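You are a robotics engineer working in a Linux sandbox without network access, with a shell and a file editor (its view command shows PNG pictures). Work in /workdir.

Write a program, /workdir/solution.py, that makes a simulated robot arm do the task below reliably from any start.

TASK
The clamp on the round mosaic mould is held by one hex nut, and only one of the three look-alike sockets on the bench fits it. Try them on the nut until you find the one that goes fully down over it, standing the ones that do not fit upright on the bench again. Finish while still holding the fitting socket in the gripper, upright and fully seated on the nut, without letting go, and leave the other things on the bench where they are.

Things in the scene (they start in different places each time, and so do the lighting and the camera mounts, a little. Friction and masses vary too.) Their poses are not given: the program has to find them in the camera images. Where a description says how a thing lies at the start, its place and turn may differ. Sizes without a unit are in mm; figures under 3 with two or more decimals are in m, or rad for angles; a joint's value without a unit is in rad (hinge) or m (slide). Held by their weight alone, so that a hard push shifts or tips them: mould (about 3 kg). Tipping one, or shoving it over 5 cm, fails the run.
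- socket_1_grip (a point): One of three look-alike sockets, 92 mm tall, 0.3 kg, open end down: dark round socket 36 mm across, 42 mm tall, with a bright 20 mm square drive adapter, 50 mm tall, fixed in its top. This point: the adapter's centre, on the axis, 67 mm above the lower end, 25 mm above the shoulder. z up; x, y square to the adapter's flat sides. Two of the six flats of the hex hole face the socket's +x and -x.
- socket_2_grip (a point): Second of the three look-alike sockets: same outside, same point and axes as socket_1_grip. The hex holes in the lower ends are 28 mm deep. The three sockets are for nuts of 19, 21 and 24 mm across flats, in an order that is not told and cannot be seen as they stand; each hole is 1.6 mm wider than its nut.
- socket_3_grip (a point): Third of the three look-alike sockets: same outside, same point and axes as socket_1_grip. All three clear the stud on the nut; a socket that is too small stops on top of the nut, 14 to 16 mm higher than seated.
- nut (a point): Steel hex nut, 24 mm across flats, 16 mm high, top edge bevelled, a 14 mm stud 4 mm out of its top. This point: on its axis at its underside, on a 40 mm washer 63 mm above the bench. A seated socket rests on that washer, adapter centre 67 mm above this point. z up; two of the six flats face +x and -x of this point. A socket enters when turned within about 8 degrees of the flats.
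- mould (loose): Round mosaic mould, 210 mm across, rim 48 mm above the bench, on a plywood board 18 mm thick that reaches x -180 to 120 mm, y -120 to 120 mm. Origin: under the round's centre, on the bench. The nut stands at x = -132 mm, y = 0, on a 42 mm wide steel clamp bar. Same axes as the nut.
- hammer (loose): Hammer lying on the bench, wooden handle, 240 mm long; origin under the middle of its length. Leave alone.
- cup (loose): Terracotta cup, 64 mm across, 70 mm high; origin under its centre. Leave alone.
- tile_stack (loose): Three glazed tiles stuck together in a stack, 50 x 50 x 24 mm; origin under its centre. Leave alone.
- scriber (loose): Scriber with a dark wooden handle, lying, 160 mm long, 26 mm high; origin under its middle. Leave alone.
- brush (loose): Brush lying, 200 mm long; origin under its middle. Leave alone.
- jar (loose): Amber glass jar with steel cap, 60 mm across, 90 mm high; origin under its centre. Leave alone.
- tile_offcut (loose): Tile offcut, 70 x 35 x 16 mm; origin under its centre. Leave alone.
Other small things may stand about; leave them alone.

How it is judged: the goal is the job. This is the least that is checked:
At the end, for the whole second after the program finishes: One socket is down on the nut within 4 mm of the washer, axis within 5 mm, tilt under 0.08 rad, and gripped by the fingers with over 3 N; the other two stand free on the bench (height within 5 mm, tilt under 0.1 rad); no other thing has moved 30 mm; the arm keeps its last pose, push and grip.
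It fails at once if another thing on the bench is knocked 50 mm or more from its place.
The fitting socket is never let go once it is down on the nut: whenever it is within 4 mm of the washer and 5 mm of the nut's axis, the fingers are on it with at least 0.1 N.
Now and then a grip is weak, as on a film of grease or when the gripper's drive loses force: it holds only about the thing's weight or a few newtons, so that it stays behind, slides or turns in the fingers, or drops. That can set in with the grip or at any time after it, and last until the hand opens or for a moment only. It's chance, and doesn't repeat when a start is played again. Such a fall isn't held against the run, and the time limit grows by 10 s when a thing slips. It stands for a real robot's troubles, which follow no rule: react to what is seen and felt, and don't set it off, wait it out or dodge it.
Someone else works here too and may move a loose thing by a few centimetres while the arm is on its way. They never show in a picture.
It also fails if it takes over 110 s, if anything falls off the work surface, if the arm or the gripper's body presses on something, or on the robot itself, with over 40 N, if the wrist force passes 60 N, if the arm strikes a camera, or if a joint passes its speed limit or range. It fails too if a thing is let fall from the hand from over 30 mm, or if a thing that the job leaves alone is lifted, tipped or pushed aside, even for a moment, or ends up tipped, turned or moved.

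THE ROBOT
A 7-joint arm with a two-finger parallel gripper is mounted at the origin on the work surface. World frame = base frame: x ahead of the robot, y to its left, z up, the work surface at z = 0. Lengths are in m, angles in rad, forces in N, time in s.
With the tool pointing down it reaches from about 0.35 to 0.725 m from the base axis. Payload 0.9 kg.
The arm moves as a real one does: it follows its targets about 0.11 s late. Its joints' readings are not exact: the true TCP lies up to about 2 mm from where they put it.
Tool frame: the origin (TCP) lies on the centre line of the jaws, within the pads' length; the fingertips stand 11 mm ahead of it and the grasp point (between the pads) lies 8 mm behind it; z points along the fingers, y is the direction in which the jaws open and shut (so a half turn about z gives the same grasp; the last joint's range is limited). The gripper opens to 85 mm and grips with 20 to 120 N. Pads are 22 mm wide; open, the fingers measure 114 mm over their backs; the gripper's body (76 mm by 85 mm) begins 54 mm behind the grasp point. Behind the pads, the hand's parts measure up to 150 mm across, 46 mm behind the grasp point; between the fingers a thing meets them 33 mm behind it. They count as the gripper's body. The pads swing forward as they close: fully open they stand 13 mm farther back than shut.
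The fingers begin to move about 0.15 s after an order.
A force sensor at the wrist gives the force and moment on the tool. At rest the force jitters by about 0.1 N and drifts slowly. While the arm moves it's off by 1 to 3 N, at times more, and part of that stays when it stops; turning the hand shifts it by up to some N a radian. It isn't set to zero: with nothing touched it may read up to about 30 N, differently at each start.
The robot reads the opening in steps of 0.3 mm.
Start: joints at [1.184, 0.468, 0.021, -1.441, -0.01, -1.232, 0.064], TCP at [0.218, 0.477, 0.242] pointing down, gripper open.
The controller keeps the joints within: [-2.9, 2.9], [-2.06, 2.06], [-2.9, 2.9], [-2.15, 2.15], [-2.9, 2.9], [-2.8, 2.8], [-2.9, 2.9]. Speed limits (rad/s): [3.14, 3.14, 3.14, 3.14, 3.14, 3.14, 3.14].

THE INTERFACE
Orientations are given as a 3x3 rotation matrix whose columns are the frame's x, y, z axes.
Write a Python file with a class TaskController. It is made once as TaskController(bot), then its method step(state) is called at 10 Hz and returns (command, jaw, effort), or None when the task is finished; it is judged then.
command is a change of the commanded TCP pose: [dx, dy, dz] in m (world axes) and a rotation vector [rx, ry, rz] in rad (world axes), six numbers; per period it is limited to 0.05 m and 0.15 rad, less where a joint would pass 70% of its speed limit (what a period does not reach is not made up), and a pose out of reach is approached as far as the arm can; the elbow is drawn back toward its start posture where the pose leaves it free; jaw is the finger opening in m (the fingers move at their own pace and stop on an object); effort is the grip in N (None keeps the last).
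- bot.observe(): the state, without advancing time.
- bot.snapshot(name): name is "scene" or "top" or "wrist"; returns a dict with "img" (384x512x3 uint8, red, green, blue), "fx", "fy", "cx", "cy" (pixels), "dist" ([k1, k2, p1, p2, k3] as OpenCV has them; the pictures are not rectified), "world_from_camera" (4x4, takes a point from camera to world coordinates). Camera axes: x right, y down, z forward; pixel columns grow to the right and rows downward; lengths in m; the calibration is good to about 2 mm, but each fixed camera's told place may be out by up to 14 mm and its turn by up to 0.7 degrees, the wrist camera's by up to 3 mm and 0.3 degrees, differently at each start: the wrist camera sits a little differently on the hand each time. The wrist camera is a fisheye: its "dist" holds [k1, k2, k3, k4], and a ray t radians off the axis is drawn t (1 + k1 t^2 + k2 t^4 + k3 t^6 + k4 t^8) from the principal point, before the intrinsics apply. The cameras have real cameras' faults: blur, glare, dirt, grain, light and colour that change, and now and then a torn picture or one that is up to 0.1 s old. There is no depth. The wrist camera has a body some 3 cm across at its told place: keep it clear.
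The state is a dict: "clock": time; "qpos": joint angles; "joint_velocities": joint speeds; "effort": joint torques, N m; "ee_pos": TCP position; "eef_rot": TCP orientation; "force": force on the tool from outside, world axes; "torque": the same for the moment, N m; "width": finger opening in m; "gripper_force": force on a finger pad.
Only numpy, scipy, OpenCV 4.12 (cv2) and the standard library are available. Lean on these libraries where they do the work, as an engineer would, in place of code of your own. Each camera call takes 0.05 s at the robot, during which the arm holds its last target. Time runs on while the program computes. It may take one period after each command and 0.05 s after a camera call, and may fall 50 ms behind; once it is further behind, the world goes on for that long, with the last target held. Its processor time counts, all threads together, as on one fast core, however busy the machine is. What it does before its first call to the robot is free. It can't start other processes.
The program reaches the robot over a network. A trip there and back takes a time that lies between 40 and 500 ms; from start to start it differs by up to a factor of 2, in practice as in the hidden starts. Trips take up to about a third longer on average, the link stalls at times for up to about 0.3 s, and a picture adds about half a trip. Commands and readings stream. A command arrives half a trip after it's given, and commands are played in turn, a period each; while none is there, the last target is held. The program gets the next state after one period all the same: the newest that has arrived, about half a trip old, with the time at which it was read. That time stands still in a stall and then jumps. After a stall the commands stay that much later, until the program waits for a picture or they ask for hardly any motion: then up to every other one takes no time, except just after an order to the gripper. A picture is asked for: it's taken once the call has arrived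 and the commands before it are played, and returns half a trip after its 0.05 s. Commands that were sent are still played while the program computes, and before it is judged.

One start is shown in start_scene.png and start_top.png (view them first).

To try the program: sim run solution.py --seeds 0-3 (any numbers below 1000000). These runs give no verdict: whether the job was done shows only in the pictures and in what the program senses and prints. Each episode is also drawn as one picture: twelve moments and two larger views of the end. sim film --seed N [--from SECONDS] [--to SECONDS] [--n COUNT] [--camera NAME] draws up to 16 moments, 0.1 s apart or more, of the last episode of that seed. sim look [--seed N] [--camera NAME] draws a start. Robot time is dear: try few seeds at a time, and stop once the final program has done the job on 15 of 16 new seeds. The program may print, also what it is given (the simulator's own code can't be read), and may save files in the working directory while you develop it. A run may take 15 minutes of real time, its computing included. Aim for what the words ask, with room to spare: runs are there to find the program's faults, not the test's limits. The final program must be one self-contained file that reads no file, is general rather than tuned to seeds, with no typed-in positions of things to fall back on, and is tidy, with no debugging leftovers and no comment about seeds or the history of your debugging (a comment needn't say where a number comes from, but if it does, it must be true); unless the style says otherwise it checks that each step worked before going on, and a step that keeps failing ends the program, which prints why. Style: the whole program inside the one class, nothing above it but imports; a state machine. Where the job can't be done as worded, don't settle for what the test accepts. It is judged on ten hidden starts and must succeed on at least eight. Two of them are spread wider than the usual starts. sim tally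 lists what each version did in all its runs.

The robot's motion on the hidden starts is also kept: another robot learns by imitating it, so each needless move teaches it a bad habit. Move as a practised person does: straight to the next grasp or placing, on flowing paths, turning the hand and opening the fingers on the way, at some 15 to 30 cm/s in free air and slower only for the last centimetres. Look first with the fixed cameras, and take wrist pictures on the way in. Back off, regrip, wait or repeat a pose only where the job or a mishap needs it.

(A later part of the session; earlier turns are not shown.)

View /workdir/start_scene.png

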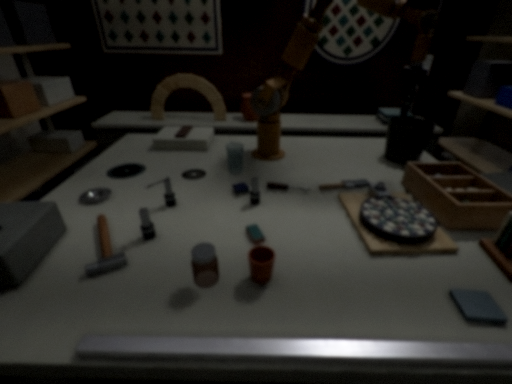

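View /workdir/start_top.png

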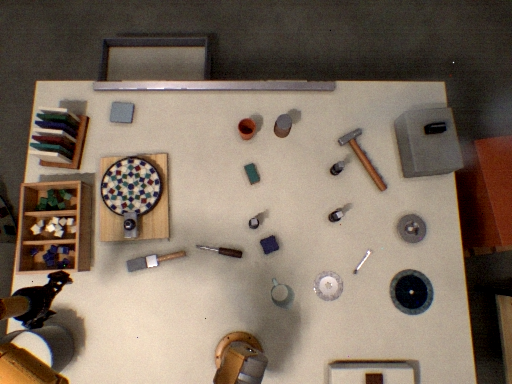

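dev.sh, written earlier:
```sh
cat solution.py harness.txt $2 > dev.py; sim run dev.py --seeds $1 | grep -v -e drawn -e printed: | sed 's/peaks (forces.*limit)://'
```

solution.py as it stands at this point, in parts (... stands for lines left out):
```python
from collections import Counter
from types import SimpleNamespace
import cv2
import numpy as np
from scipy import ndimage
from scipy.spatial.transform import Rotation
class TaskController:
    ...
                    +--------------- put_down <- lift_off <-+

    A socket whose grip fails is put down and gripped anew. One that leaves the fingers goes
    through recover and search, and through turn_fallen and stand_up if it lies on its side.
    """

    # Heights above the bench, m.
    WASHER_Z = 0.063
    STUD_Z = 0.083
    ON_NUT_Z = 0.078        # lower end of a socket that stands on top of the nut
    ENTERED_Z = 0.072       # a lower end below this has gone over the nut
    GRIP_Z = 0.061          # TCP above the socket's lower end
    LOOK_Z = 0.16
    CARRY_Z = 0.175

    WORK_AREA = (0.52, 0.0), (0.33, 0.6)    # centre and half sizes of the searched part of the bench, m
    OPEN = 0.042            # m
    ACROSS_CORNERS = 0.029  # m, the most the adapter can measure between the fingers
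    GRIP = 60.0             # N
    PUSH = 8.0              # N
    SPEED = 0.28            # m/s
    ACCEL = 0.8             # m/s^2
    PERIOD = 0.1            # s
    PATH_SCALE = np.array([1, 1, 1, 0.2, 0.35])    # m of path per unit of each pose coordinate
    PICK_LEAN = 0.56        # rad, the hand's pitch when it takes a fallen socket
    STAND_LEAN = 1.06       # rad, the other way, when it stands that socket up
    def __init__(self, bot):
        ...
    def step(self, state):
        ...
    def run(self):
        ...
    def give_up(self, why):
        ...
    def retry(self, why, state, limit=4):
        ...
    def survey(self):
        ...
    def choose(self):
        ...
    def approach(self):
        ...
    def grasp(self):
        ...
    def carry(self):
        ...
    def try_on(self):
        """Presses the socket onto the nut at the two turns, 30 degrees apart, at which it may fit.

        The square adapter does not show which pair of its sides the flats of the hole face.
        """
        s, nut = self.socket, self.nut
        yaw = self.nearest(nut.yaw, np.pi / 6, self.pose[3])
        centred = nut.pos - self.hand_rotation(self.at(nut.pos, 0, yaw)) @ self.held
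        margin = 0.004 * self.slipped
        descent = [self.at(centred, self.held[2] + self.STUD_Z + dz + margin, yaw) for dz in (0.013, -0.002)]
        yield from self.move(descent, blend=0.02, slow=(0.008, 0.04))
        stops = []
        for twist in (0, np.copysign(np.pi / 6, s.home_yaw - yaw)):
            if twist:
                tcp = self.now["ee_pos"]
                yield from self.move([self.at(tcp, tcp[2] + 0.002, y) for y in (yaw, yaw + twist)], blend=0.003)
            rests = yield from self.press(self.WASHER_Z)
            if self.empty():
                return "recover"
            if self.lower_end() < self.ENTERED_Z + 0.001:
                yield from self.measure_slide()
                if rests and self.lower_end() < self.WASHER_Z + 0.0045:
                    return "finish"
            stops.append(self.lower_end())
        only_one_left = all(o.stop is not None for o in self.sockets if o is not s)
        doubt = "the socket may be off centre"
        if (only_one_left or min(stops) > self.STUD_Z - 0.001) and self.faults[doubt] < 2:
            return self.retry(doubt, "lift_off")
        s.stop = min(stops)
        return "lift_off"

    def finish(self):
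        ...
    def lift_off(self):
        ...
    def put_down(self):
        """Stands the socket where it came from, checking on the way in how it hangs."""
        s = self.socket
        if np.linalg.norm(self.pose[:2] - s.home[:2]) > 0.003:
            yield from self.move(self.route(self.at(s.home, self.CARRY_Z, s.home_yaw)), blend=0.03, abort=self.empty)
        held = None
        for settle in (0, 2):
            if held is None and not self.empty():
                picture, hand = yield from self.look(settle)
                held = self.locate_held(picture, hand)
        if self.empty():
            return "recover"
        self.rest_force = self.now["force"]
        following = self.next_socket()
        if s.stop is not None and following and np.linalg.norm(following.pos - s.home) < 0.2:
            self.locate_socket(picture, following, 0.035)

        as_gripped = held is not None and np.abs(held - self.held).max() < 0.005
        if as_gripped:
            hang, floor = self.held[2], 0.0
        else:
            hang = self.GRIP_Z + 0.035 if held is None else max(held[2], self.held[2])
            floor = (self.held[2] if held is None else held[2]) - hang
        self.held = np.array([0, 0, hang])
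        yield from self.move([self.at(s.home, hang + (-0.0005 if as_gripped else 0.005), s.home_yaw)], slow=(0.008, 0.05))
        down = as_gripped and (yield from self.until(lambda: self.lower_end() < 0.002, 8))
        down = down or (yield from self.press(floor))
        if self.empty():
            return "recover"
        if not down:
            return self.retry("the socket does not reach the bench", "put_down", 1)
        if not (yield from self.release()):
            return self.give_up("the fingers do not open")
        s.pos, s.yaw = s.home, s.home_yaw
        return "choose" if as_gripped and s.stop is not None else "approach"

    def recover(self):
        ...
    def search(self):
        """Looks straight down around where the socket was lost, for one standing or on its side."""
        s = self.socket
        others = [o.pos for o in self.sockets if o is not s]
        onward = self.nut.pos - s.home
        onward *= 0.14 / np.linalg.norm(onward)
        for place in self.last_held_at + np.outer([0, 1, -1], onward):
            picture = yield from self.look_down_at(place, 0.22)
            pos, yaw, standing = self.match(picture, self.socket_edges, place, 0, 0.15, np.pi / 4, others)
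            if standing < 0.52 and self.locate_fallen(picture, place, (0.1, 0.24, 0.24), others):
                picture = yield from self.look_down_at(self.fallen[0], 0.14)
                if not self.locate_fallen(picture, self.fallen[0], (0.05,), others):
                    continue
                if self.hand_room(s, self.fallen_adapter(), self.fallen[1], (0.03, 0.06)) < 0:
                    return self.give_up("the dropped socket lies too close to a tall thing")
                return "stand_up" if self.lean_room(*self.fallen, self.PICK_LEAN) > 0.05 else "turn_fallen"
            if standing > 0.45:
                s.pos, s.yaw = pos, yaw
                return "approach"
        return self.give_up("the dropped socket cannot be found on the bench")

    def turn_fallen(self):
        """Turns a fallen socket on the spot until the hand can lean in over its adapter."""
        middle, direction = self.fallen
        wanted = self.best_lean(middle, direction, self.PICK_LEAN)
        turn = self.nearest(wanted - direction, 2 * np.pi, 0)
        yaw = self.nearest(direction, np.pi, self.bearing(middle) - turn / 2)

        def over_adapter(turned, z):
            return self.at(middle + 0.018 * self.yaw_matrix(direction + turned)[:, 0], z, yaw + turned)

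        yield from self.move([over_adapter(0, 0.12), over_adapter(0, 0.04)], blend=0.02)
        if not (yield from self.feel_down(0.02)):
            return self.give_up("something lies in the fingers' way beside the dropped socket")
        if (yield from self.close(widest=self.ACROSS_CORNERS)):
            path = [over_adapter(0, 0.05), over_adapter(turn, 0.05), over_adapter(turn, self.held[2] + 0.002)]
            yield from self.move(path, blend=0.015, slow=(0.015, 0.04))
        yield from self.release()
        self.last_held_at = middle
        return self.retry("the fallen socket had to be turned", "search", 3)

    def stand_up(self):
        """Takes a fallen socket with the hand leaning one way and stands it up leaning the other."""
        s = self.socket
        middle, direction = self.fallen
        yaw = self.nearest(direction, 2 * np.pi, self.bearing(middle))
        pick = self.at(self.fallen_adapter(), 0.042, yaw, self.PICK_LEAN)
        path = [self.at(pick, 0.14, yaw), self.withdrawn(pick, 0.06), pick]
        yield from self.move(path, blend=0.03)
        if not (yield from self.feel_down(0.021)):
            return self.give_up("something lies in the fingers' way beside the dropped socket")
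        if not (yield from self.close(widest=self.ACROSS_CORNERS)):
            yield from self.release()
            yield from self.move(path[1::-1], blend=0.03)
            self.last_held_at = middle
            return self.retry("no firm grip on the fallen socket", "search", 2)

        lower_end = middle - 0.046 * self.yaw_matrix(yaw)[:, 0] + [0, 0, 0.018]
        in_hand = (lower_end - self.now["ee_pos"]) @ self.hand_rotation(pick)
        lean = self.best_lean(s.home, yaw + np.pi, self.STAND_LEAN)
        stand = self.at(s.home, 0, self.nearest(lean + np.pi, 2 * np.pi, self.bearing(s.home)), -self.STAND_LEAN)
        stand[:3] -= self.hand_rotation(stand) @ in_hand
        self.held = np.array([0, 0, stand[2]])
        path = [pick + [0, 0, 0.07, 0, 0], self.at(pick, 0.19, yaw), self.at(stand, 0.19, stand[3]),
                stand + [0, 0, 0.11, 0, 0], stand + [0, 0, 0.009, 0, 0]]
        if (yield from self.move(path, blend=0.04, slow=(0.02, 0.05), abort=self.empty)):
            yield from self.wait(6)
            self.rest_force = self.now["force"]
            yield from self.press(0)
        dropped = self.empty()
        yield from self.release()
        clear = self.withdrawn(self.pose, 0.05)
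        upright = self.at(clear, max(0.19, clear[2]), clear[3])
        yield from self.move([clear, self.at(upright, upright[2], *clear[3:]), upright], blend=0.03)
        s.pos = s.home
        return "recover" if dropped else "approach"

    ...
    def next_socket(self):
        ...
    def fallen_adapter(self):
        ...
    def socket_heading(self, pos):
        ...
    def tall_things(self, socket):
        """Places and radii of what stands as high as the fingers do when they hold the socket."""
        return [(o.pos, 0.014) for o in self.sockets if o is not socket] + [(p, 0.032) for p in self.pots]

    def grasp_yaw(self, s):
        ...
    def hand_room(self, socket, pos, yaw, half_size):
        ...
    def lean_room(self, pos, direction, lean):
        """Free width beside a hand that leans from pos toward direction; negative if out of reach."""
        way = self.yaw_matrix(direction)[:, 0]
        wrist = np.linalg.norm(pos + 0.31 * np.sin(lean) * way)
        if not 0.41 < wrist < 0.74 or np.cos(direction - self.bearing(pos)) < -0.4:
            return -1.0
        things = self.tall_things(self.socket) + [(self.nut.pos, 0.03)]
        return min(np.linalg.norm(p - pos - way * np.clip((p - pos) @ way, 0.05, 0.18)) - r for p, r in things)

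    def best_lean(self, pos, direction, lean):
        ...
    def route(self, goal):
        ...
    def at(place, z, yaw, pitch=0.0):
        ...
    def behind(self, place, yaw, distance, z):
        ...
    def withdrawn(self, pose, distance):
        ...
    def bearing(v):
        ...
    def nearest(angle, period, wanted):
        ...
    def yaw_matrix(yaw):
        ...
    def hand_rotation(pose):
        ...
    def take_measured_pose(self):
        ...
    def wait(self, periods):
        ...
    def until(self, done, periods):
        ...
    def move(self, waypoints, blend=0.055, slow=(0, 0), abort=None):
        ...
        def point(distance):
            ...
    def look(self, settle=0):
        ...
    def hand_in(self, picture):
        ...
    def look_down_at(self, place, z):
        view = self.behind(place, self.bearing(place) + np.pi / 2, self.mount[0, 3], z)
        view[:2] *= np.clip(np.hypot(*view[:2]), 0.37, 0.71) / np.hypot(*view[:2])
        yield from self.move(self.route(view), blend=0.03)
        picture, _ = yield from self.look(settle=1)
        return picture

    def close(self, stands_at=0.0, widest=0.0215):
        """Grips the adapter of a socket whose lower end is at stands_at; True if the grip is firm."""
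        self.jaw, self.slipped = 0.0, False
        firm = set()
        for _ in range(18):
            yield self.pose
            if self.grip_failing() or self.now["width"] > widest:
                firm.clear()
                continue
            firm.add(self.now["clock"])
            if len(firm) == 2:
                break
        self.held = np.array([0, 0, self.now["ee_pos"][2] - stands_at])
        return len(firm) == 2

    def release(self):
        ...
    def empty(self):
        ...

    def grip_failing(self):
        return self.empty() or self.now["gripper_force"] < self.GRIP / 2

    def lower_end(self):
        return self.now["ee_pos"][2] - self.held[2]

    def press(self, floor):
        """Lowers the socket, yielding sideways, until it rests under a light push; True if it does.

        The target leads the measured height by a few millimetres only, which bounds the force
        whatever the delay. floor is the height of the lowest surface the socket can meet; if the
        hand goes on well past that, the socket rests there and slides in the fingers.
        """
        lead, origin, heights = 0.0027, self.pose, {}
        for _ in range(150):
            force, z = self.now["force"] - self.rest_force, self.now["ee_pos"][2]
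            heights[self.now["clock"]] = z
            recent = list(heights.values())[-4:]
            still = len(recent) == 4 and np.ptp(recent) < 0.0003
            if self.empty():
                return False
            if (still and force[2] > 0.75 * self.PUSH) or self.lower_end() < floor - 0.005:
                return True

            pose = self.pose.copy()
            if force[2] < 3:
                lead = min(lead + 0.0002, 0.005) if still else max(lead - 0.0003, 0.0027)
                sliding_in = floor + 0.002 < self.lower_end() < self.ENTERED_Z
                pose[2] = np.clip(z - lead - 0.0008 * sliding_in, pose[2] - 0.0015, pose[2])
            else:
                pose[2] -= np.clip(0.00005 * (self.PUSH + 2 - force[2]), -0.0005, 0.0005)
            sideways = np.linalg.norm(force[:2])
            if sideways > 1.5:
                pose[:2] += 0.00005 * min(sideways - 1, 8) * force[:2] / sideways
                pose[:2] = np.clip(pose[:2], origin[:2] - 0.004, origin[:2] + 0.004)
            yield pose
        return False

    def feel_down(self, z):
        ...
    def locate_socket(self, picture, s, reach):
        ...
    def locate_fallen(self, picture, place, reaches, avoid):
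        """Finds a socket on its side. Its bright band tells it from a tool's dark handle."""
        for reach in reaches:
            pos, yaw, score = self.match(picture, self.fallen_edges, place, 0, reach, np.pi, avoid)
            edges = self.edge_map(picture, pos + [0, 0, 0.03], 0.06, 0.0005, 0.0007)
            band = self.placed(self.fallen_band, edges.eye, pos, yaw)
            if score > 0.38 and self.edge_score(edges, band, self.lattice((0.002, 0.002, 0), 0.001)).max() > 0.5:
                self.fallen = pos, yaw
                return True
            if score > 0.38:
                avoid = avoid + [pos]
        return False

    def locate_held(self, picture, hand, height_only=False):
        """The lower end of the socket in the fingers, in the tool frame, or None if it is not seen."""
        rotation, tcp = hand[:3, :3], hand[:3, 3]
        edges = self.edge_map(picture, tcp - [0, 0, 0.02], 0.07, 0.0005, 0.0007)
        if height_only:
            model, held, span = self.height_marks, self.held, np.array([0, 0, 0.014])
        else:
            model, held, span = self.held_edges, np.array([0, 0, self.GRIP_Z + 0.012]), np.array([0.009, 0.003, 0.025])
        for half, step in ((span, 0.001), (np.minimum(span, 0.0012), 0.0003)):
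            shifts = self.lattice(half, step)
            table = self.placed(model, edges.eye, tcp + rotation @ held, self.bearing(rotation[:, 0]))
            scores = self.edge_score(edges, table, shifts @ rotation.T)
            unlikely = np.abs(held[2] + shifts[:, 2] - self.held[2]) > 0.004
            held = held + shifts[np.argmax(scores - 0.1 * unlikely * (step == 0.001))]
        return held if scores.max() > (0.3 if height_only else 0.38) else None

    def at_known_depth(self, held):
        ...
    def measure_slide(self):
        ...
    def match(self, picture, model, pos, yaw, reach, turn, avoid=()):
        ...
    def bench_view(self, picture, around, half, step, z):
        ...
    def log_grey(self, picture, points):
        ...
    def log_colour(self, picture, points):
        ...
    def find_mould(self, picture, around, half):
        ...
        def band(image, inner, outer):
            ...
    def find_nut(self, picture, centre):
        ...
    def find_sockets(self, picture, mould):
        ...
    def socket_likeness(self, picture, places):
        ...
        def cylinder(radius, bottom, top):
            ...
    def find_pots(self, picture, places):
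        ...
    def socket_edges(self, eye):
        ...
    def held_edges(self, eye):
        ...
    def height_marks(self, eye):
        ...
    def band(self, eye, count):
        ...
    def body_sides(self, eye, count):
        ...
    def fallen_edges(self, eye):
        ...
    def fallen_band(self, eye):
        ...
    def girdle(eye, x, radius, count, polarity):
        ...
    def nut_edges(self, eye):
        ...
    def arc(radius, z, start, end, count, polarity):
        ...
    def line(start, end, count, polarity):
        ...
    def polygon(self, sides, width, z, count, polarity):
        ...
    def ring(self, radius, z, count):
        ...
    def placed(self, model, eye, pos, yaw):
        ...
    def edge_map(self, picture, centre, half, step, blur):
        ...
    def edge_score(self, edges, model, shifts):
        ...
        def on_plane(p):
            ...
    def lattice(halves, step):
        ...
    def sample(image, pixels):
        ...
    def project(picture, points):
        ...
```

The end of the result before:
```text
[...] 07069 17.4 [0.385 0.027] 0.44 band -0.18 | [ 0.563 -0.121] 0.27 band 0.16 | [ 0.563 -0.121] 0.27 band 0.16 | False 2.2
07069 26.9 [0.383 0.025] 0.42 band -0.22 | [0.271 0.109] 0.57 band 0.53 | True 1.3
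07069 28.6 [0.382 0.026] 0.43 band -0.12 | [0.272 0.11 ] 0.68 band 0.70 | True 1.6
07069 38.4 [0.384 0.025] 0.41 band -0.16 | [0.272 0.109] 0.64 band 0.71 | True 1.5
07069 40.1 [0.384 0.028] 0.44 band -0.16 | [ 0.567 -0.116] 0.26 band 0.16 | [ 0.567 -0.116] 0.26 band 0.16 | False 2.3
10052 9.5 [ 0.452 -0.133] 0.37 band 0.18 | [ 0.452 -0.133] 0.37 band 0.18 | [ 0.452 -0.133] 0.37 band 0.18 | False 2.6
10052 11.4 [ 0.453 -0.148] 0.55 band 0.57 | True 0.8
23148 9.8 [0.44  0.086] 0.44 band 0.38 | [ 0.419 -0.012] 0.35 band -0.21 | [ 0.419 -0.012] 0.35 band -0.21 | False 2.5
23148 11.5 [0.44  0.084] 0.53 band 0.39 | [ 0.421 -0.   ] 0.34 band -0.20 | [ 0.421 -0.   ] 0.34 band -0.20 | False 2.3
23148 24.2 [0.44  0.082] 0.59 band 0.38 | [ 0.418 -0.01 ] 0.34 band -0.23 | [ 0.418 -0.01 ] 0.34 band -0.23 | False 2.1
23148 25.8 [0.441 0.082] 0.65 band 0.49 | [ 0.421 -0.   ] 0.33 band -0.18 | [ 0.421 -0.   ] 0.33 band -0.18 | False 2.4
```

```bash
cd /workdir; python3 - <<'E'
s=open('solution.py').read()
def rep(a,b):
    global s
    assert s.count(a)==1,a
    s=s.replace(a,b)
rep("0.001)).max() > 0.5:","0.001)).max() > 0.3:")
rep('''        middle, direction = self.fallen
        wanted =''','''        middle, direction = self.fallen
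        if not 0.385 < np.linalg.norm(middle) < 0.73:
            return self.give_up("the dropped socket has rolled out of reach")
        wanted =''')
open('solution.py','w').write(s)
E
rm d/r_*; bash dev.sh 100-111
```

```text
seed 100: ran (17.19 s, 0.64 s of it while the program computed)
   {'wrist_N': 24.93, 'joint_speed': 0.31}
    15.7 s: the socket is seated and held
    21297 survey@0.0 choose@0.0 
     approach@0.0 [soc 0.60 d6.2] grasp@4.1 carry@6.0 [nut 0.69 d4.2] [held [-0.6  0.6 -0.6]] try_on@8.8 <press True 76.3 2.0s F[-4. -2. 12.] d[0.1 0. ]> <press True 63.1 2.8s F[-6. -2. 19.] d[-0.5  0.1]> [held [-0.9  0.5  0. ]] finish@15.6
seed 101: ran (45.64 s, 1.07 s of it while the program computed)
   {'wrist_N': 20.78, 'joint_speed': 0.32}
    44.1 s: the socket is seated and held
    18795 survey@0.0 choose@0.0 
     approach@0.0 [soc 0.65 d9.6] grasp@4.0 carry@6.0 [nut 0.70 d9.6] [held [-0.6  0.7 -1.8]] try_on@8.5 <press True 78.5 1.7s F[-2. -0. 14.] d[0.5 0.4]> <press True 76.7 1.2s F[-8. -4. 21.] d[-0.6 -0.4]> lift_off@13.1 put_down@13.1 [held [ 0.1  0.9 -2.5]] [soc 0.73 d11.5] choose@17.0 
     approach@17.0 [soc 0.63 d1.3] grasp@18.6 carry@20.3 [nut 0.70 d0.2] [held [ 0.   0.6 -1.1]] try_on@23.1 <press True 78.7 1.5s F[-2. -1. 13.] d[0.4 0.2]> <press True 78.9 0.9s F[-2.  0. 15.] d[1.2 1.6]> lift_off@27.1 put_down@27.1 [held [ 0.6  0.7 -2.7]] [soc 0.80 d17.1] choose@31.6 
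     approach@31.6 [soc 0.74 d4.9] grasp@33.5 carry@35.2 [nut 0.71 d0.2] [held [-0.3  0.7 -0.8]] try_on@38.5 <press True 63.0 4.3s F[-3. -2. 10.] d[ 0.2 -0.2]> [held [-0.6  0.6 -0.7]] finish@44.0
seed 102: ran (49.83 s, 1.07 s of it while the program computed)
   {'wrist_N': 16.55, 'joint_speed': 0.37}; upsets: ['socket_1 was moved 26 mm at 3.5 s']
    6.5 s: the grip gave way
    48.4 s: the socket is seated and held
    18360 survey@0.0 choose@0.0 
     approach@0.0 [soc 0.67 d4.1] grasp@4.1 carry@6.2 put_down@6.5 [held [-0.3  0.  13.5]] <press True -5.1 1.8s F[-0.  1.  1.] d[0.3 0.2]> 
     approach@9.1 [soc 0.72 d0.8] grasp@10.1 carry@12.8 [nut 0.62 d6.8] [held [0.3 0.  2.6]] try_on@15.5 <press True 76.8 1.6s F[-3.  1. 16.] d[0.3 0.6]> <press True 78.3 0.3s F[-1.  0. 10.] d[0.2 1.1]> lift_off@19.1 put_down@19.1 [held [ 0.7 -0.3  2.2]] [soc 0.22 d29.2] choose@22.8 
     approach@22.8 [soc 0.73 d27.2] grasp@24.6 carry@26.5 [nut 0.61 d0.0] [held [-1.6 -0.3  3.2]] try_on@29.2 <press True 78.3 1.3s F[-2. -1. 18.] d[0.1 0.1]> <press True 78.7 0.7s F[-3. -2. 15.] d[0.6 0.6]> lift_off@32.9 put_down@32.9 [held [-1.3  0.4  2.6]] choose@36.8 
     approach@36.8 [soc 0.68 d5.7] grasp@38.7 carry@40.6 [nut 0.61 d0.2] [held [-1.  -0.3  3.2]] try_on@43.8 <press True 62.6 3.4s F[-4. -1. 19.] d[0.4 0.3]> [held [0.3 0.  0.7]] finish@48.3
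seed 103: ran (50.33 s, 0.89 s of it while the program computed)
   {'wrist_N': 23.55, 'joint_speed': 0.32}; upsets: ['socket_1 was moved 18 mm at 2.8 s']
    48.8 s: the socket is seated and held
    04247 survey@0.0 choose@0.0 
     approach@0.0 [soc 0.57 d17.0] grasp@3.8 carry@5.4 [nut 0.63 d4.5] [held [-0.7  2.   0.3]] try_on@7.4 <press True 78.6 1.5s F[-4. -0. 15.] d[0.7 0.4]> <press True 78.9 1.3s F[-2.  1. 16.] d[0.8 0.5]> lift_off@11.8 put_down@11.8 [held [-1.   2.   0.6]] choose@15.3 
     approach@15.3 [soc 0.68 d6.8] grasp@17.2 carry@19.1 [nut 0.61 d0.0] [held [-1.  2. -0.]] try_on@22.0 <press True 78.0 1.7s F[-2.  0. 16.] d[0.4 0.3]> <press True 76.5 1.2s F[-8. -3. 23.] d[-0.2  0.3]> lift_off@26.6 put_down@26.6 [held [-0.9  1.7 -0.8]] choose@30.6 
     approach@30.6 [soc 0.63 d12.1] grasp@32.7 carry@34.3 [nut 0.60 d0.2] [held [-0.3  2.   0. ]] try_on@37.5 <press True 68.4 5.4s F[-0.  1.  7.] d[0.1 0.4]> [held [-0.3  2.  -4.3]] <press True 59.5 3.3s F[-4. -0. 16.] d[0.2 0.5]> [held [-0.3  2.  -4.6]] finish@48.7
seed 104: ran (30.17 s, 0.68 s of it while the program computed)
   {'wrist_N': 26.4, 'joint_speed': 0.37}
    28.7 s: the socket is seated and held
    03530 survey@0.0 choose@0.0 
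     approach@0.0 [soc 0.64 d12.8] grasp@4.0 carry@5.8 [nut 0.70 d11.1] [held [-1.  -0.4 -0.9]] try_on@8.2 <press True 78.1 1.8s F[-3.  0. 15.] d[0.8 0.6]> <press True 78.9 0.3s F[-1.  2.  9.] d[0.6 0.8]> lift_off@11.9 put_down@11.9 [held [-0.9 -0.7 -0.7]] choose@15.7 
     approach@15.7 [soc 0.62 d11.2] grasp@17.8 carry@19.3 [nut 0.68 d0.2] [held [-1.6 -0.3 -1.1]] try_on@21.9 <press True 76.2 1.9s F[-4. -1. 10.] d[-0.2  0. ]> <press True 62.8 2.8s F[-6. -1. 19.] d[-0.4  0.1]> [held [-2.1 -0.4 -0.3]] finish@28.6
seed 105: ran (15.6 s, 0.53 s of it while the program computed)
   {'wrist_N': 13.12, 'joint_speed': 0.22}; upsets: ['socket_1 was moved 29 mm at 4.7 s']
    14.2 s: the socket is seated and held
    07612 survey@0.0 choose@0.0 
     approach@0.0 [soc 0.63 d18.6] grasp@4.1 carry@5.6 [nut 0.60 d16.2] [held [-1.6  2.7  0.2]] try_on@8.1 <press True 63.0 4.6s F[-1.  0. 10.] d[0.3 0.3]> [held [-1.5  2.7  0. ]] finish@14.1
seed 106: ran (33.96 s, 0.84 s of it while the program computed)
   {'wrist_N': 16.68, 'joint_speed': 0.34}
    21.1 s: the grip gave way
    21.4 s: the socket has left the fingers
    32.5 s: the socket is seated and held
    01747 survey@0.0 choose@0.0 
     approach@0.0 [soc 0.54 d3.1] grasp@4.1 carry@6.0 [nut 0.61 d5.8] [held [-0.6  1.  -0.5]] try_on@8.1 <press True 78.6 1.4s F[-2. -1. 12.] d[0.7 0.5]> <press True 78.5 1.4s F[-2.  0. 14.] d[0.3 0.2]> lift_off@12.6 put_down@12.6 [held [-1.   0.7  0.3]] choose@16.4 
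     approach@16.4 [soc 0.65 d2.1] grasp@18.3 carry@20.4 put_down@21.1 recover@21.4 
     approach@21.4 [soc 0.68 d1.8] grasp@22.3 carry@23.8 [nut 0.61 d0.2] [held [-0.9  0.7 -0.3]] try_on@26.5 <press True 62.9 4.6s F[-3. -0. 10.] d[0.1 0.1]> [held [-1.   0.7 -0.7]] finish@32.4
seed 107: ran (44.55 s, 0.92 s of it while the program computed)
   {'wrist_N': 25.43, 'joint_speed': 0.34}
    43.0 s: the socket is seated and held
    01153 survey@0.0 choose@0.0 
     approach@0.0 [soc 0.65 d13.1] grasp@4.3 carry@5.9 [nut 0.71 d11.1] [held [-1.   1.   1.1]] try_on@8.1 <press True 78.6 1.4s F[-2.  1. 13.] d[0.7 0.3]> <press True 78.3 0.9s F[-6. -0. 27.] d[0.8 0.6]> lift_off@12.1 put_down@12.1 [held [-1.3  0.7  2.1]] [soc 0.35 d11.4] choose@15.7 
     approach@15.7 [soc 0.65 d12.0] grasp@17.3 carry@19.0 [nut 0.70 d0.2] [held [-1.7  1.   1.6]] try_on@21.6 <press True 76.7 1.8s F[-3. -2. 16.] d[ 0.2 -0.4]> <press True 78.4 0.6s F[-1. -1.  8.] d[-0.   0.7]> lift_off@25.7 put_down@25.7 [held [-1.6  0.7  1.1]] [soc 0.16 d33.7] choose@29.7 
     approach@29.7 [soc 0.71 d12.5] grasp@31.4 carry@33.4 [nut 0.70 d0.3] [held [-1.   1.   2.4]] try_on@36.2 <press True 74.2 2.5s F[-3. -1.  9.] d[-0.3 -0.1]> <press True 63.0 2.3s F[-3. -0. 14.] d[ 0.8 -0.1]> [held [-0.   1.2  0.7]] finish@43.0
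seed 108: ran (45.24 s, 0.96 s of it while the program computed)
   {'wrist_N': 23.11, 'joint_speed': 0.31}; upsets: ['socket_1 was moved 27 mm at 3.5 s']
    43.8 s: the socket is seated and held
    17696 survey@0.0 choose@0.0 
     approach@0.0 [soc 0.72 d5.3] grasp@4.4 carry@6.4 [nut 0.61 d2.7] [held [-1.1  0.3  1.5]] try_on@9.0 <press True 78.0 1.8s F[-1.  0. 16.] d[0.5 0.3]> <press True 76.5 1.1s F[-9. -2. 25.] d[-0.2  0.6]> lift_off@13.6 put_down@13.6 [held [-1.7  0.   3.1]] [soc 0.19 d30.6] choose@17.7 
     approach@17.7 [soc 0.69 d27.0] grasp@19.2 carry@21.1 [nut 0.59 d0.2] [held [-2.   0.   2.5]] try_on@23.9 <press True 78.8 1.3s F[-3.  1. 13.] d[0.3 0.1]> <press True 78.9 0.9s F[-3.  1. 16.] d[1.2 1.6]> lift_off@27.8 put_down@27.8 [held [-1.   0.  -0.1]] [soc 0.74 d3.5] choose@32.1 
     approach@32.1 [soc 0.68 d1.3] grasp@33.7 carry@35.3 [nut 0.60 d0.0] [held [-1.1  0.3  2.1]] try_on@38.6 <press True 63.0 3.9s F[-3. -1. 11.] d[0.3 0.3]> [held [-0.2  0.5  0.7]] finish@43.7
seed 109: ran (54.24 s, 1.07 s of it while the program computed)
   {'wrist_N': 19.4, 'joint_speed': 0.39}
    7.3 s: the grip gave way
    52.7 s: the socket is seated and held
    09792 survey@0.0 choose@0.0 
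     approach@0.0 [soc 0.64 d8.0] grasp@4.7 carry@7.0 put_down@7.3 [held [-1.2  3.9  5.1]] <press True -5.0 3.9s F[ 0. -1.  3.] d[0.2 0.2]> 
     approach@12.3 [soc 0.64 d5.0] grasp@13.5 carry@15.2 [nut 0.73 d6.1] [held [-1.   3.  -0.8]] try_on@18.1 <press True 78.5 1.4s F[-3.  0. 11.] d[0.7 0.4]> <press True 78.6 1.0s F[-2. -0. 15.] d[1. 1.]> lift_off@22.2 put_down@22.2 [held [-0.7  3.3 -1.7]] [soc 0.51 d15.1] choose@26.4 
     approach@26.4 [soc 0.69 d3.7] grasp@28.2 carry@29.9 [nut 0.71 d0.2] [held [-0.7  3.   0.2]] try_on@32.7 <press True 78.7 1.3s F[-3. -1. 13.] d[0.5 0.1]> <press True 78.7 1.0s F[-4.  0. 18.] d[1.  1.4]> lift_off@36.7 put_down@36.7 [held [ 0.   3.  -0.8]] [soc 0.79 d13.9] choose@40.8 
     approach@40.8 [soc 0.75 d4.7] grasp@42.8 carry@44.4 [nut 0.71 d0.2] [held [-0.4  3.   0.2]] try_on@47.5 <press True 62.9 4.0s F[-5. -2. 12.] d[0.2 0.1]> [held [-0.3  3.   0. ]] finish@52.7
seed 110: ran (28.1 s, 0.74 s of it while the program computed)
   {'wrist_N': 22.7, 'joint_speed': 0.36}
    26.6 s: the socket is seated and held
    13078 survey@0.0 choose@0.0 
     approach@0.0 [soc 0.62 d8.4] grasp@3.9 carry@5.8 [nut 0.66 d7.2] [held [-0.9  0.6 -1.2]] try_on@8.1 <press True 78.1 1.7s F[-2.  0. 14.] d[0.4 0.3]> <press True 78.3 0.7s F[-5. -2. 19.] d[0.3 0.7]> lift_off@12.1 put_down@12.1 [held [-0.9  0.3 -1.2]] [soc 0.77 d9.9] choose@15.8 
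     approach@15.8 [soc 0.68 d1.5] grasp@17.6 carry@19.1 [nut 0.65 d0.2] [held [ 0.9  0.3 -3. ]] try_on@21.7 <press True 63.0 3.7s F[-5. -2. 14.] d[0.2 0.1]> [held [-0.3  0.  -1.3]] finish@26.5
seed 111: ran (53.59 s, 1.13 s of it while the program computed)
   {'wrist_N': 49.92, 'joint_speed': 0.32}
    18.2 s: the grip gave way
    37.5 s: the grip gave way
    52.2 s: the socket is seated and held
    10913 survey@0.0 choose@0.0 
     approach@0.0 [soc 0.56 d12.2] grasp@3.8 carry@5.6 [nut 0.67 d14.7] [held [ 0.2  0.7 -2. ]] try_on@7.4 <press True 78.7 1.3s F[-1.  0. 10.] d[0.7 0.4]> <press True 76.8 1.1s F[-8. -2. 21.] d[-0.4  0.1]> lift_off@11.5 put_down@11.5 [held [ 0.3  0.4 -2.1]] [soc 0.72 d11.7] choose@14.8 
     approach@14.8 [soc 0.67 d1.8] grasp@16.3 carry@17.8 put_down@18.2 [held [ 0.3  1.3 21.7]] <press True -5.1 2.2s F[ 0. -1.  3.] d[0.2 0.1]> 
     approach@21.3 [soc 0.72 d0.7] grasp@22.3 carry@23.9 [nut 0.64 d0.3] [held [ 0.3  0.4 -1.9]] try_on@26.0 <press True 78.7 1.3s F[-1.  0. 13.] d[0.5 0.4]> <press True 78.8 0.8s F[-3.  0. 18.] d[1.1 0.9]> lift_off@29.8 put_down@29.8 [held [ 0.7  0.3 -2.6]] choose@33.2 
     approach@33.2 [soc 0.64 d10.9] grasp@35.2 carry@36.9 put_down@37.5 [held [-0.9  1.   4.5]] <press True 4.9 0.3s F[-6.  9. 46.] d[ 0.9 -0.9]> 
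     approach@40.6 [soc 0.64 d2.2] grasp@41.7 carry@43.2 [nut 0.64 d0.2] [held [-0.7  1.   0.2]] try_on@46.1 <press True 63.1 4.7s F[-1.  0.  9.] d[-1.4 -1.2]> [held [-0.6  1.  -1. ]] finish@52.1
12 run
```

```bash
cd /workdir; python3 - <<'E'
s=open('solution.py').read()
def rep(a,b):
    global s
    assert s.count(a)==1,a
    s=s.replace(a,b)
def between(a,b,new):
    global s
    i=s.index(a); j=s.index(b,i); s=s[:i]+new+s[j:]
between("        as_gripped = held","        if self.empty():\n            return \"recover\"\n        if not down",'''        as_gripped = (s.stop is not None and not self.slipped and held is not None
                      and np.abs(held - self.held).max() < 0.004)
        if held is None:
            shortest, longest = self.held[2], self.GRIP_Z + 0.035
        else:
            shortest, longest = sorted((held[2], self.held[2]))
        self.held = np.array([0, 0, longest])
        gap = 0.002 if as_gripped else 0.006
        yield from self.move([self.at(s.home, longest + gap, s.home_yaw)], slow=(0.008, 0.05))
        down = yield from self.press(shortest - longest, touch=True)
''')
rep('''return "choose" if as_gripped and s.stop is not None else "approach"''','''return "choose" if as_gripped else "approach"''')
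rep("def press(self, floor):","def press(self, floor, touch=False):")
rep('''slides in the fingers.
        """''','''slides in the fingers.
        With touch, the first clear contact is enough.
        """''')
rep("if (still and force[2] > 0.75 * self.PUSH) or self.lower_end() < floor - 0.005:","if ((still or touch) and force[2] > 0.75 * self.PUSH) or self.lower_end() < floor - 0.005:")
rep("sliding_in = floor + 0.002 < self.lower_end() < self.ENTERED_Z","sliding_in = self.WASHER_Z + 0.002 < self.lower_end() < self.ENTERED_Z")
rep("np.array([0.009, 0.003, 0.025])","np.array([0.009, 0.004, 0.025])")
# board
rep('''    WASHER_Z = 0.063
''','''    BOARD_Z = 0.018
    WASHER_Z = 0.063
''')
rep('''        return [(o.pos, 0.014) for o in self.sockets if o is not socket] + [(p, 0.032) for p in self.pots]
''','''        others = [(o.pos, 0.014) for o in self.sockets if o is not socket]
        return others + [(p, 0.032) for p in self.pots] + [(self.nut.pos, 0.035)]

    def grounded(self, pos):
        """pos at the height of what lies under it: the bench, or the mould's board."""
        x, y, _ = (pos - self.nut.pos) @ self.yaw_matrix(self.nut.yaw)
        return np.array([pos[0], pos[1], self.BOARD_Z if -0.048 < x < 0.252 and abs(y) < 0.12 else 0])
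''')
rep('''        things = self.tall_things(self.socket) + [(self.nut.pos, 0.03)]
        return min(np.linalg.norm(p - pos - way * np.clip((p - pos) @ way, 0.05, 0.18)) - r for p, r in things)''','''        things = [((p - pos) * [1, 1, 0], r) for p, r in self.tall_things(self.socket)]
        return min(np.linalg.norm(p - way * np.clip(p @ way, 0.05, 0.18)) - r for p, r in things)''')
rep("self.locate_fallen(picture, self.fallen[0], (0.05,), others)","self.locate_fallen(picture, self.grounded(self.fallen[0]), (0.05,), others)")
rep('''                s.pos, s.yaw = pos, yaw
                return "approach"''','''                s.pos, s.yaw = self.grounded(pos), yaw
                return "approach"''')
rep("* self.yaw_matrix(direction + turned)[:, 0], z, yaw + turned)","* self.yaw_matrix(direction + turned)[:, 0], middle[2] + z, yaw + turned)")
rep("self.feel_down(0.02)","self.feel_down(middle[2] + 0.02)")
rep("self.feel_down(0.021)","self.feel_down(middle[2] + 0.021)")
rep('''        if (yield from self.close(widest=self.ACROSS_CORNERS)):''','''        if (yield from self.close(middle[2], self.ACROSS_CORNERS)):''')
rep('''        if not (yield from self.close(widest=self.ACROSS_CORNERS)):''','''        if not (yield from self.close(middle[2], self.ACROSS_CORNERS)):''')
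rep("def close(self, stands_at=0.0, widest=0.0215):","def close(self, stands_at, widest=0.0215):")
rep("self.at(self.fallen_adapter(), 0.042,","self.at(self.fallen_adapter(), middle[2] + 0.042,")
s=s.replace("self.last_held_at = middle\n","self.last_held_at = middle * [1, 1, 0]\n")
open('solution.py','w').write(s)
h=open('harness.txt').read().replace("def press(s,f):","def press(s,f,**k):").replace("super().press(f)","super().press(f,**k)"); open('harness.txt','w').write(h)
E
cat > drop2.txt <<'E'
    def inject(s,r):
        if s.cur=='carry' and 'd' not in s.mem and np.linalg.norm(s.pose[:2]-s.nut.pos[:2])<.075+.01*(int(s.id)%5): s.mem['d']=len(s.log)
        if 'd' in s.mem and len(s.log)-s.mem['d']<3: return r[0],.026,r[2]
        return r
E
rm d/r_*; bash dev.sh 50-53 drop2.txt; bash dev.sh 111
```

```text
seed 50: ran (79.43 s, 2.48 s of it while the program computed)
   {'wrist_N': 22.81, 'joint_speed': 0.4}
    8.1 s: the grip gave way
    8.3 s: the socket has left the fingers
    70.0 s: the socket may be off centre
    78.0 s: the socket is seated and held
    07739 survey@0.0 choose@0.0 
     approach@0.0 [soc 0.50 d10.7] grasp@3.7 carry@5.7 put_down@8.1 recover@8.3 search@8.3 [soc 0.35 d55.4] [fal 0.49 d63.2] [fal 0.52 d1.3] stand_up@11.9 <press True -4.6 4.9s F[-2. -1.  9.] d[-0.5 -1.2]> <press True 3.3 1.9s F[-2. -2. 14.] d[0.7 0.7]> 
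     approach@30.4 [soc 0.55 d4.2] grasp@32.0 carry@33.5 [nut 0.65 d13.3] [held [-0.3  2.  -2.2]] try_on@35.8 <press True 78.6 1.5s F[-1.  1. 14.] d[0.4 0.3]> <press True 76.9 1.2s F[-6. -3. 17.] d[-0.3 -0.7]> lift_off@40.2 put_down@40.2 [held [-0.6  1.7 -1. ]] [soc 0.56 d12.6] <press True 0.0 1.0s F[-1.  1. 12.] d[0.4 0.3]> choose@44.5 
     approach@44.5 [soc 0.53 d1.6] grasp@46.2 carry@47.8 [nut 0.64 d0.4] [held [ 0.9  1.4 -2.7]] try_on@50.2 <press True 78.8 1.3s F[-2. -0. 12.] d[0.4 0.3]> <press True 78.8 0.7s F[-3. -0. 18.] d[0.7 1. ]> lift_off@53.9 put_down@53.9 [held [ 0.7  1.  -2.5]] <press True 0.0 1.0s F[-1.  2.  9.] d[0.3 0.1]> choose@58.4 
     approach@58.4 [soc 0.51 d10.0] grasp@60.7 carry@62.7 [nut 0.63 d0.4] [held [-0.7  2.  -2. ]] try_on@66.1 <press True 76.3 1.7s F[-4. -2. 12.] d[-0.1 -0.4]> <press True 78.8 0.5s F[ 1. -1.  6.] d[1.6 1.2]> lift_off@70.0 carry@70.0 [nut 0.63 d0.3] [held [-0.9  1.7 -1.5]] try_on@71.5 <press True 76.4 1.8s F[-3. -2. 10.] d[-0.2 -0.6]> <press True 63.0 2.6s F[-6. -0. 18.] d[0.3 0.2]> [held [-1.5  1.6 -0.3]] finish@77.9
seed 51: ran (98.77 s, 3.3 s of it while the program computed)
   {'wrist_N': 23.14, 'joint_speed': 0.4}
    6.5 s: the grip gave way
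    15.2 s: the grip gave way
    15.6 s: the socket has left the fingers
    59.9 s: the grip gave way
    97.3 s: the socket is seated and held
    06210 survey@0.0 choose@0.0 
     approach@0.0 [soc 0.57 d9.8] grasp@4.2 carry@6.2 put_down@6.5 [held [-1.4 -1.  27.6]] <press True -4.8 2.6s F[-3.  2. 11.] d[0.2 0.2]> 
     approach@10.1 [soc 0.69 d0.4] grasp@11.1 carry@12.7 put_down@15.2 recover@15.6 search@15.6 [soc 0.26 d91.8] [fal 0.24 d98.5] [fal 0.45 d128.1] [fal 0.58 d0.7] stand_up@20.3 <press True -2.6 3.4s F[-2.  2. 11.] d[0.5 0.4]> <press True 4.3 1.2s F[-0.  1.  6.] d[ 0.  -0.3]> 
     approach@38.4 [soc 0.66 d9.3] grasp@41.8 carry@43.8 [nut 0.60 d7.9] [held [-0.6 -0.4  2.5]] try_on@46.3 <press True 78.2 1.6s F[-2. -0. 13.] d[0.1 0.2]> <press True 76.8 1.1s F[-6. -4. 21.] d[ 0.5 -0.1]> lift_off@50.7 put_down@50.7 [held [-0.3 -0.6  1.9]] <press True -1.9 1.4s F[-0.  1.  9.] d[0.3 0.2]> choose@55.9 
     approach@55.9 [soc 0.59 d6.7] grasp@57.6 carry@59.5 put_down@59.9 [held [-1.3 -0.3 25.6]] <press True -30.6 7.1s F[-1. -0.  3.] d[0.4 0.2]> 
     approach@67.9 [soc 0.67 d0.6] grasp@69.2 carry@70.8 [nut 0.58 d0.3] [held [-1.3 -0.3  1.7]] try_on@73.6 <press True 78.6 1.4s F[-2. -0. 11.] d[0.7 0.6]> <press True 78.8 1.0s F[-1.  0.  7.] d[0.5 0.3]> lift_off@77.7 put_down@77.7 [held [-1.   0.   1.7]] <press True -1.7 1.7s F[-2.  1.  9.] d[0.5 0.2]> choose@83.2 
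     approach@83.2 [soc 0.66 d11.7] grasp@85.5 carry@87.4 [nut 0.58 d0.3] [held [-0.6 -0.4  1.9]] try_on@90.5 <press True 74.5 2.2s F[-2. -2.  8.] d[-0.  -0.2]> <press True 63.0 2.5s F[-4. -1. 14.] d[0.7 0.2]> [held [ 0.2 -0.2  0.7]] finish@97.2
seed 52: ran (59.52 s, 2.66 s of it while the program computed)
   {'wrist_N': 22.89, 'joint_speed': 0.39}
    7.5 s: the grip gave way
    7.7 s: the socket has left the fingers
    58.1 s: the socket is seated and held
    05621 survey@0.0 choose@0.0 
     approach@0.0 [soc 0.66 d4.1] grasp@3.8 carry@5.4 put_down@7.5 recover@7.7 search@7.7 [soc 0.21 d71.5] [fal 0.30 d83.2] [fal 0.48 d110.5] [fal 0.48 d0.8] stand_up@12.2 <press True -0.6 3.1s F[-3.  0. 12.] d[0.5 0.2]> <press True -1.6 2.5s F[-1. -1. 10.] d[0.2 0.7]> 
     approach@29.2 [soc 0.69 d1.3] grasp@30.6 carry@32.6 [nut 0.71 d5.4] [held [-0.1 -0.3  0.2]] try_on@34.9 <press True 78.6 1.4s F[-2.  0. 14.] d[0.4 0.4]> <press True 78.5 0.8s F[-4. -2. 20.] d[0.5 0.9]> lift_off@38.8 put_down@38.8 [held [-1.   0.   2.1]] <press True -2.1 1.5s F[-3.  2. 11.] d[0.5 0.3]> choose@43.6 
     approach@43.6 [soc 0.56 d7.1] grasp@45.7 carry@47.7 [nut 0.71 d0.2] [held [-1.6  0.   1.7]] try_on@51.1 <press True 74.3 2.2s F[-2. -2.  8.] d[ 0.  -0.1]> <press True 62.8 2.7s F[-4. -1. 15.] d[-0.5  0.1]> [held [-0.9  0.2  1.3]] finish@58.0
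seed 53: ran (13.5 s, 1.68 s of it while the program computed)
   {'wrist_N': 15.63, 'joint_speed': 0.42}
    8.0 s: the grip gave way
    8.2 s: the socket has left the fingers
    11.9 s: giving up: the dropped socket has rolled out of reach
    31162 survey@0.0 choose@0.0 
     approach@0.0 [soc 0.54 d15.2] grasp@4.0 carry@5.9 put_down@8.0 recover@8.2 search@8.2 [soc 0.37 d48.9] [fal 0.55 d83.9] [fal 0.56 d0.0] turn_fallen@11.9
4 run
seed 111: ran (40.79 s, 1.12 s of it while the program computed)
   {'wrist_N': 23.61, 'joint_speed': 0.32}
    39.4 s: the socket is seated and held
    10913 survey@0.0 choose@0.0 
     approach@0.0 [soc 0.57 d12.2] grasp@3.8 carry@5.6 [nut 0.69 d14.6] [held [-0.1  0.4 -2. ]] try_on@7.3 <press True 78.7 1.2s F[-2.  0. 10.] d[0.7 0.3]> <press True 78.5 0.8s F[-5. -2. 25.] d[1.1 0.4]> lift_off@11.1 put_down@11.1 [held [ 0.   0.4 -1.5]] [soc 0.70 d12.1] <press True -0.0 1.0s F[-1.  3. 11.] d[0.3 0.2]> choose@15.2 
     approach@15.2 [soc 0.61 d1.6] grasp@16.7 carry@18.3 [nut 0.64 d0.2] [held [-0.4  0.4 -1. ]] try_on@20.3 <press True 78.7 1.3s F[-2.  1. 11.] d[0.4 0.3]> <press True 78.8 0.6s F[-3. -0. 15.] d[0.5 0.9]> lift_off@23.9 put_down@23.9 [held [ 0.   0.3 -2. ]] <press True -0.0 1.0s F[-2.  2.  8.] d[0.3 0.2]> choose@28.1 
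     approach@28.1 [soc 0.63 d11.0] grasp@30.1 carry@31.8 [nut 0.63 d0.0] [held [-0.4  0.4 -1.2]] try_on@34.6 <press True 63.2 3.5s F[-6.  0. 14.] d[0.1 0.3]> [held [-0.9  0.3 -1. ]] finish@39.3
1 run
```

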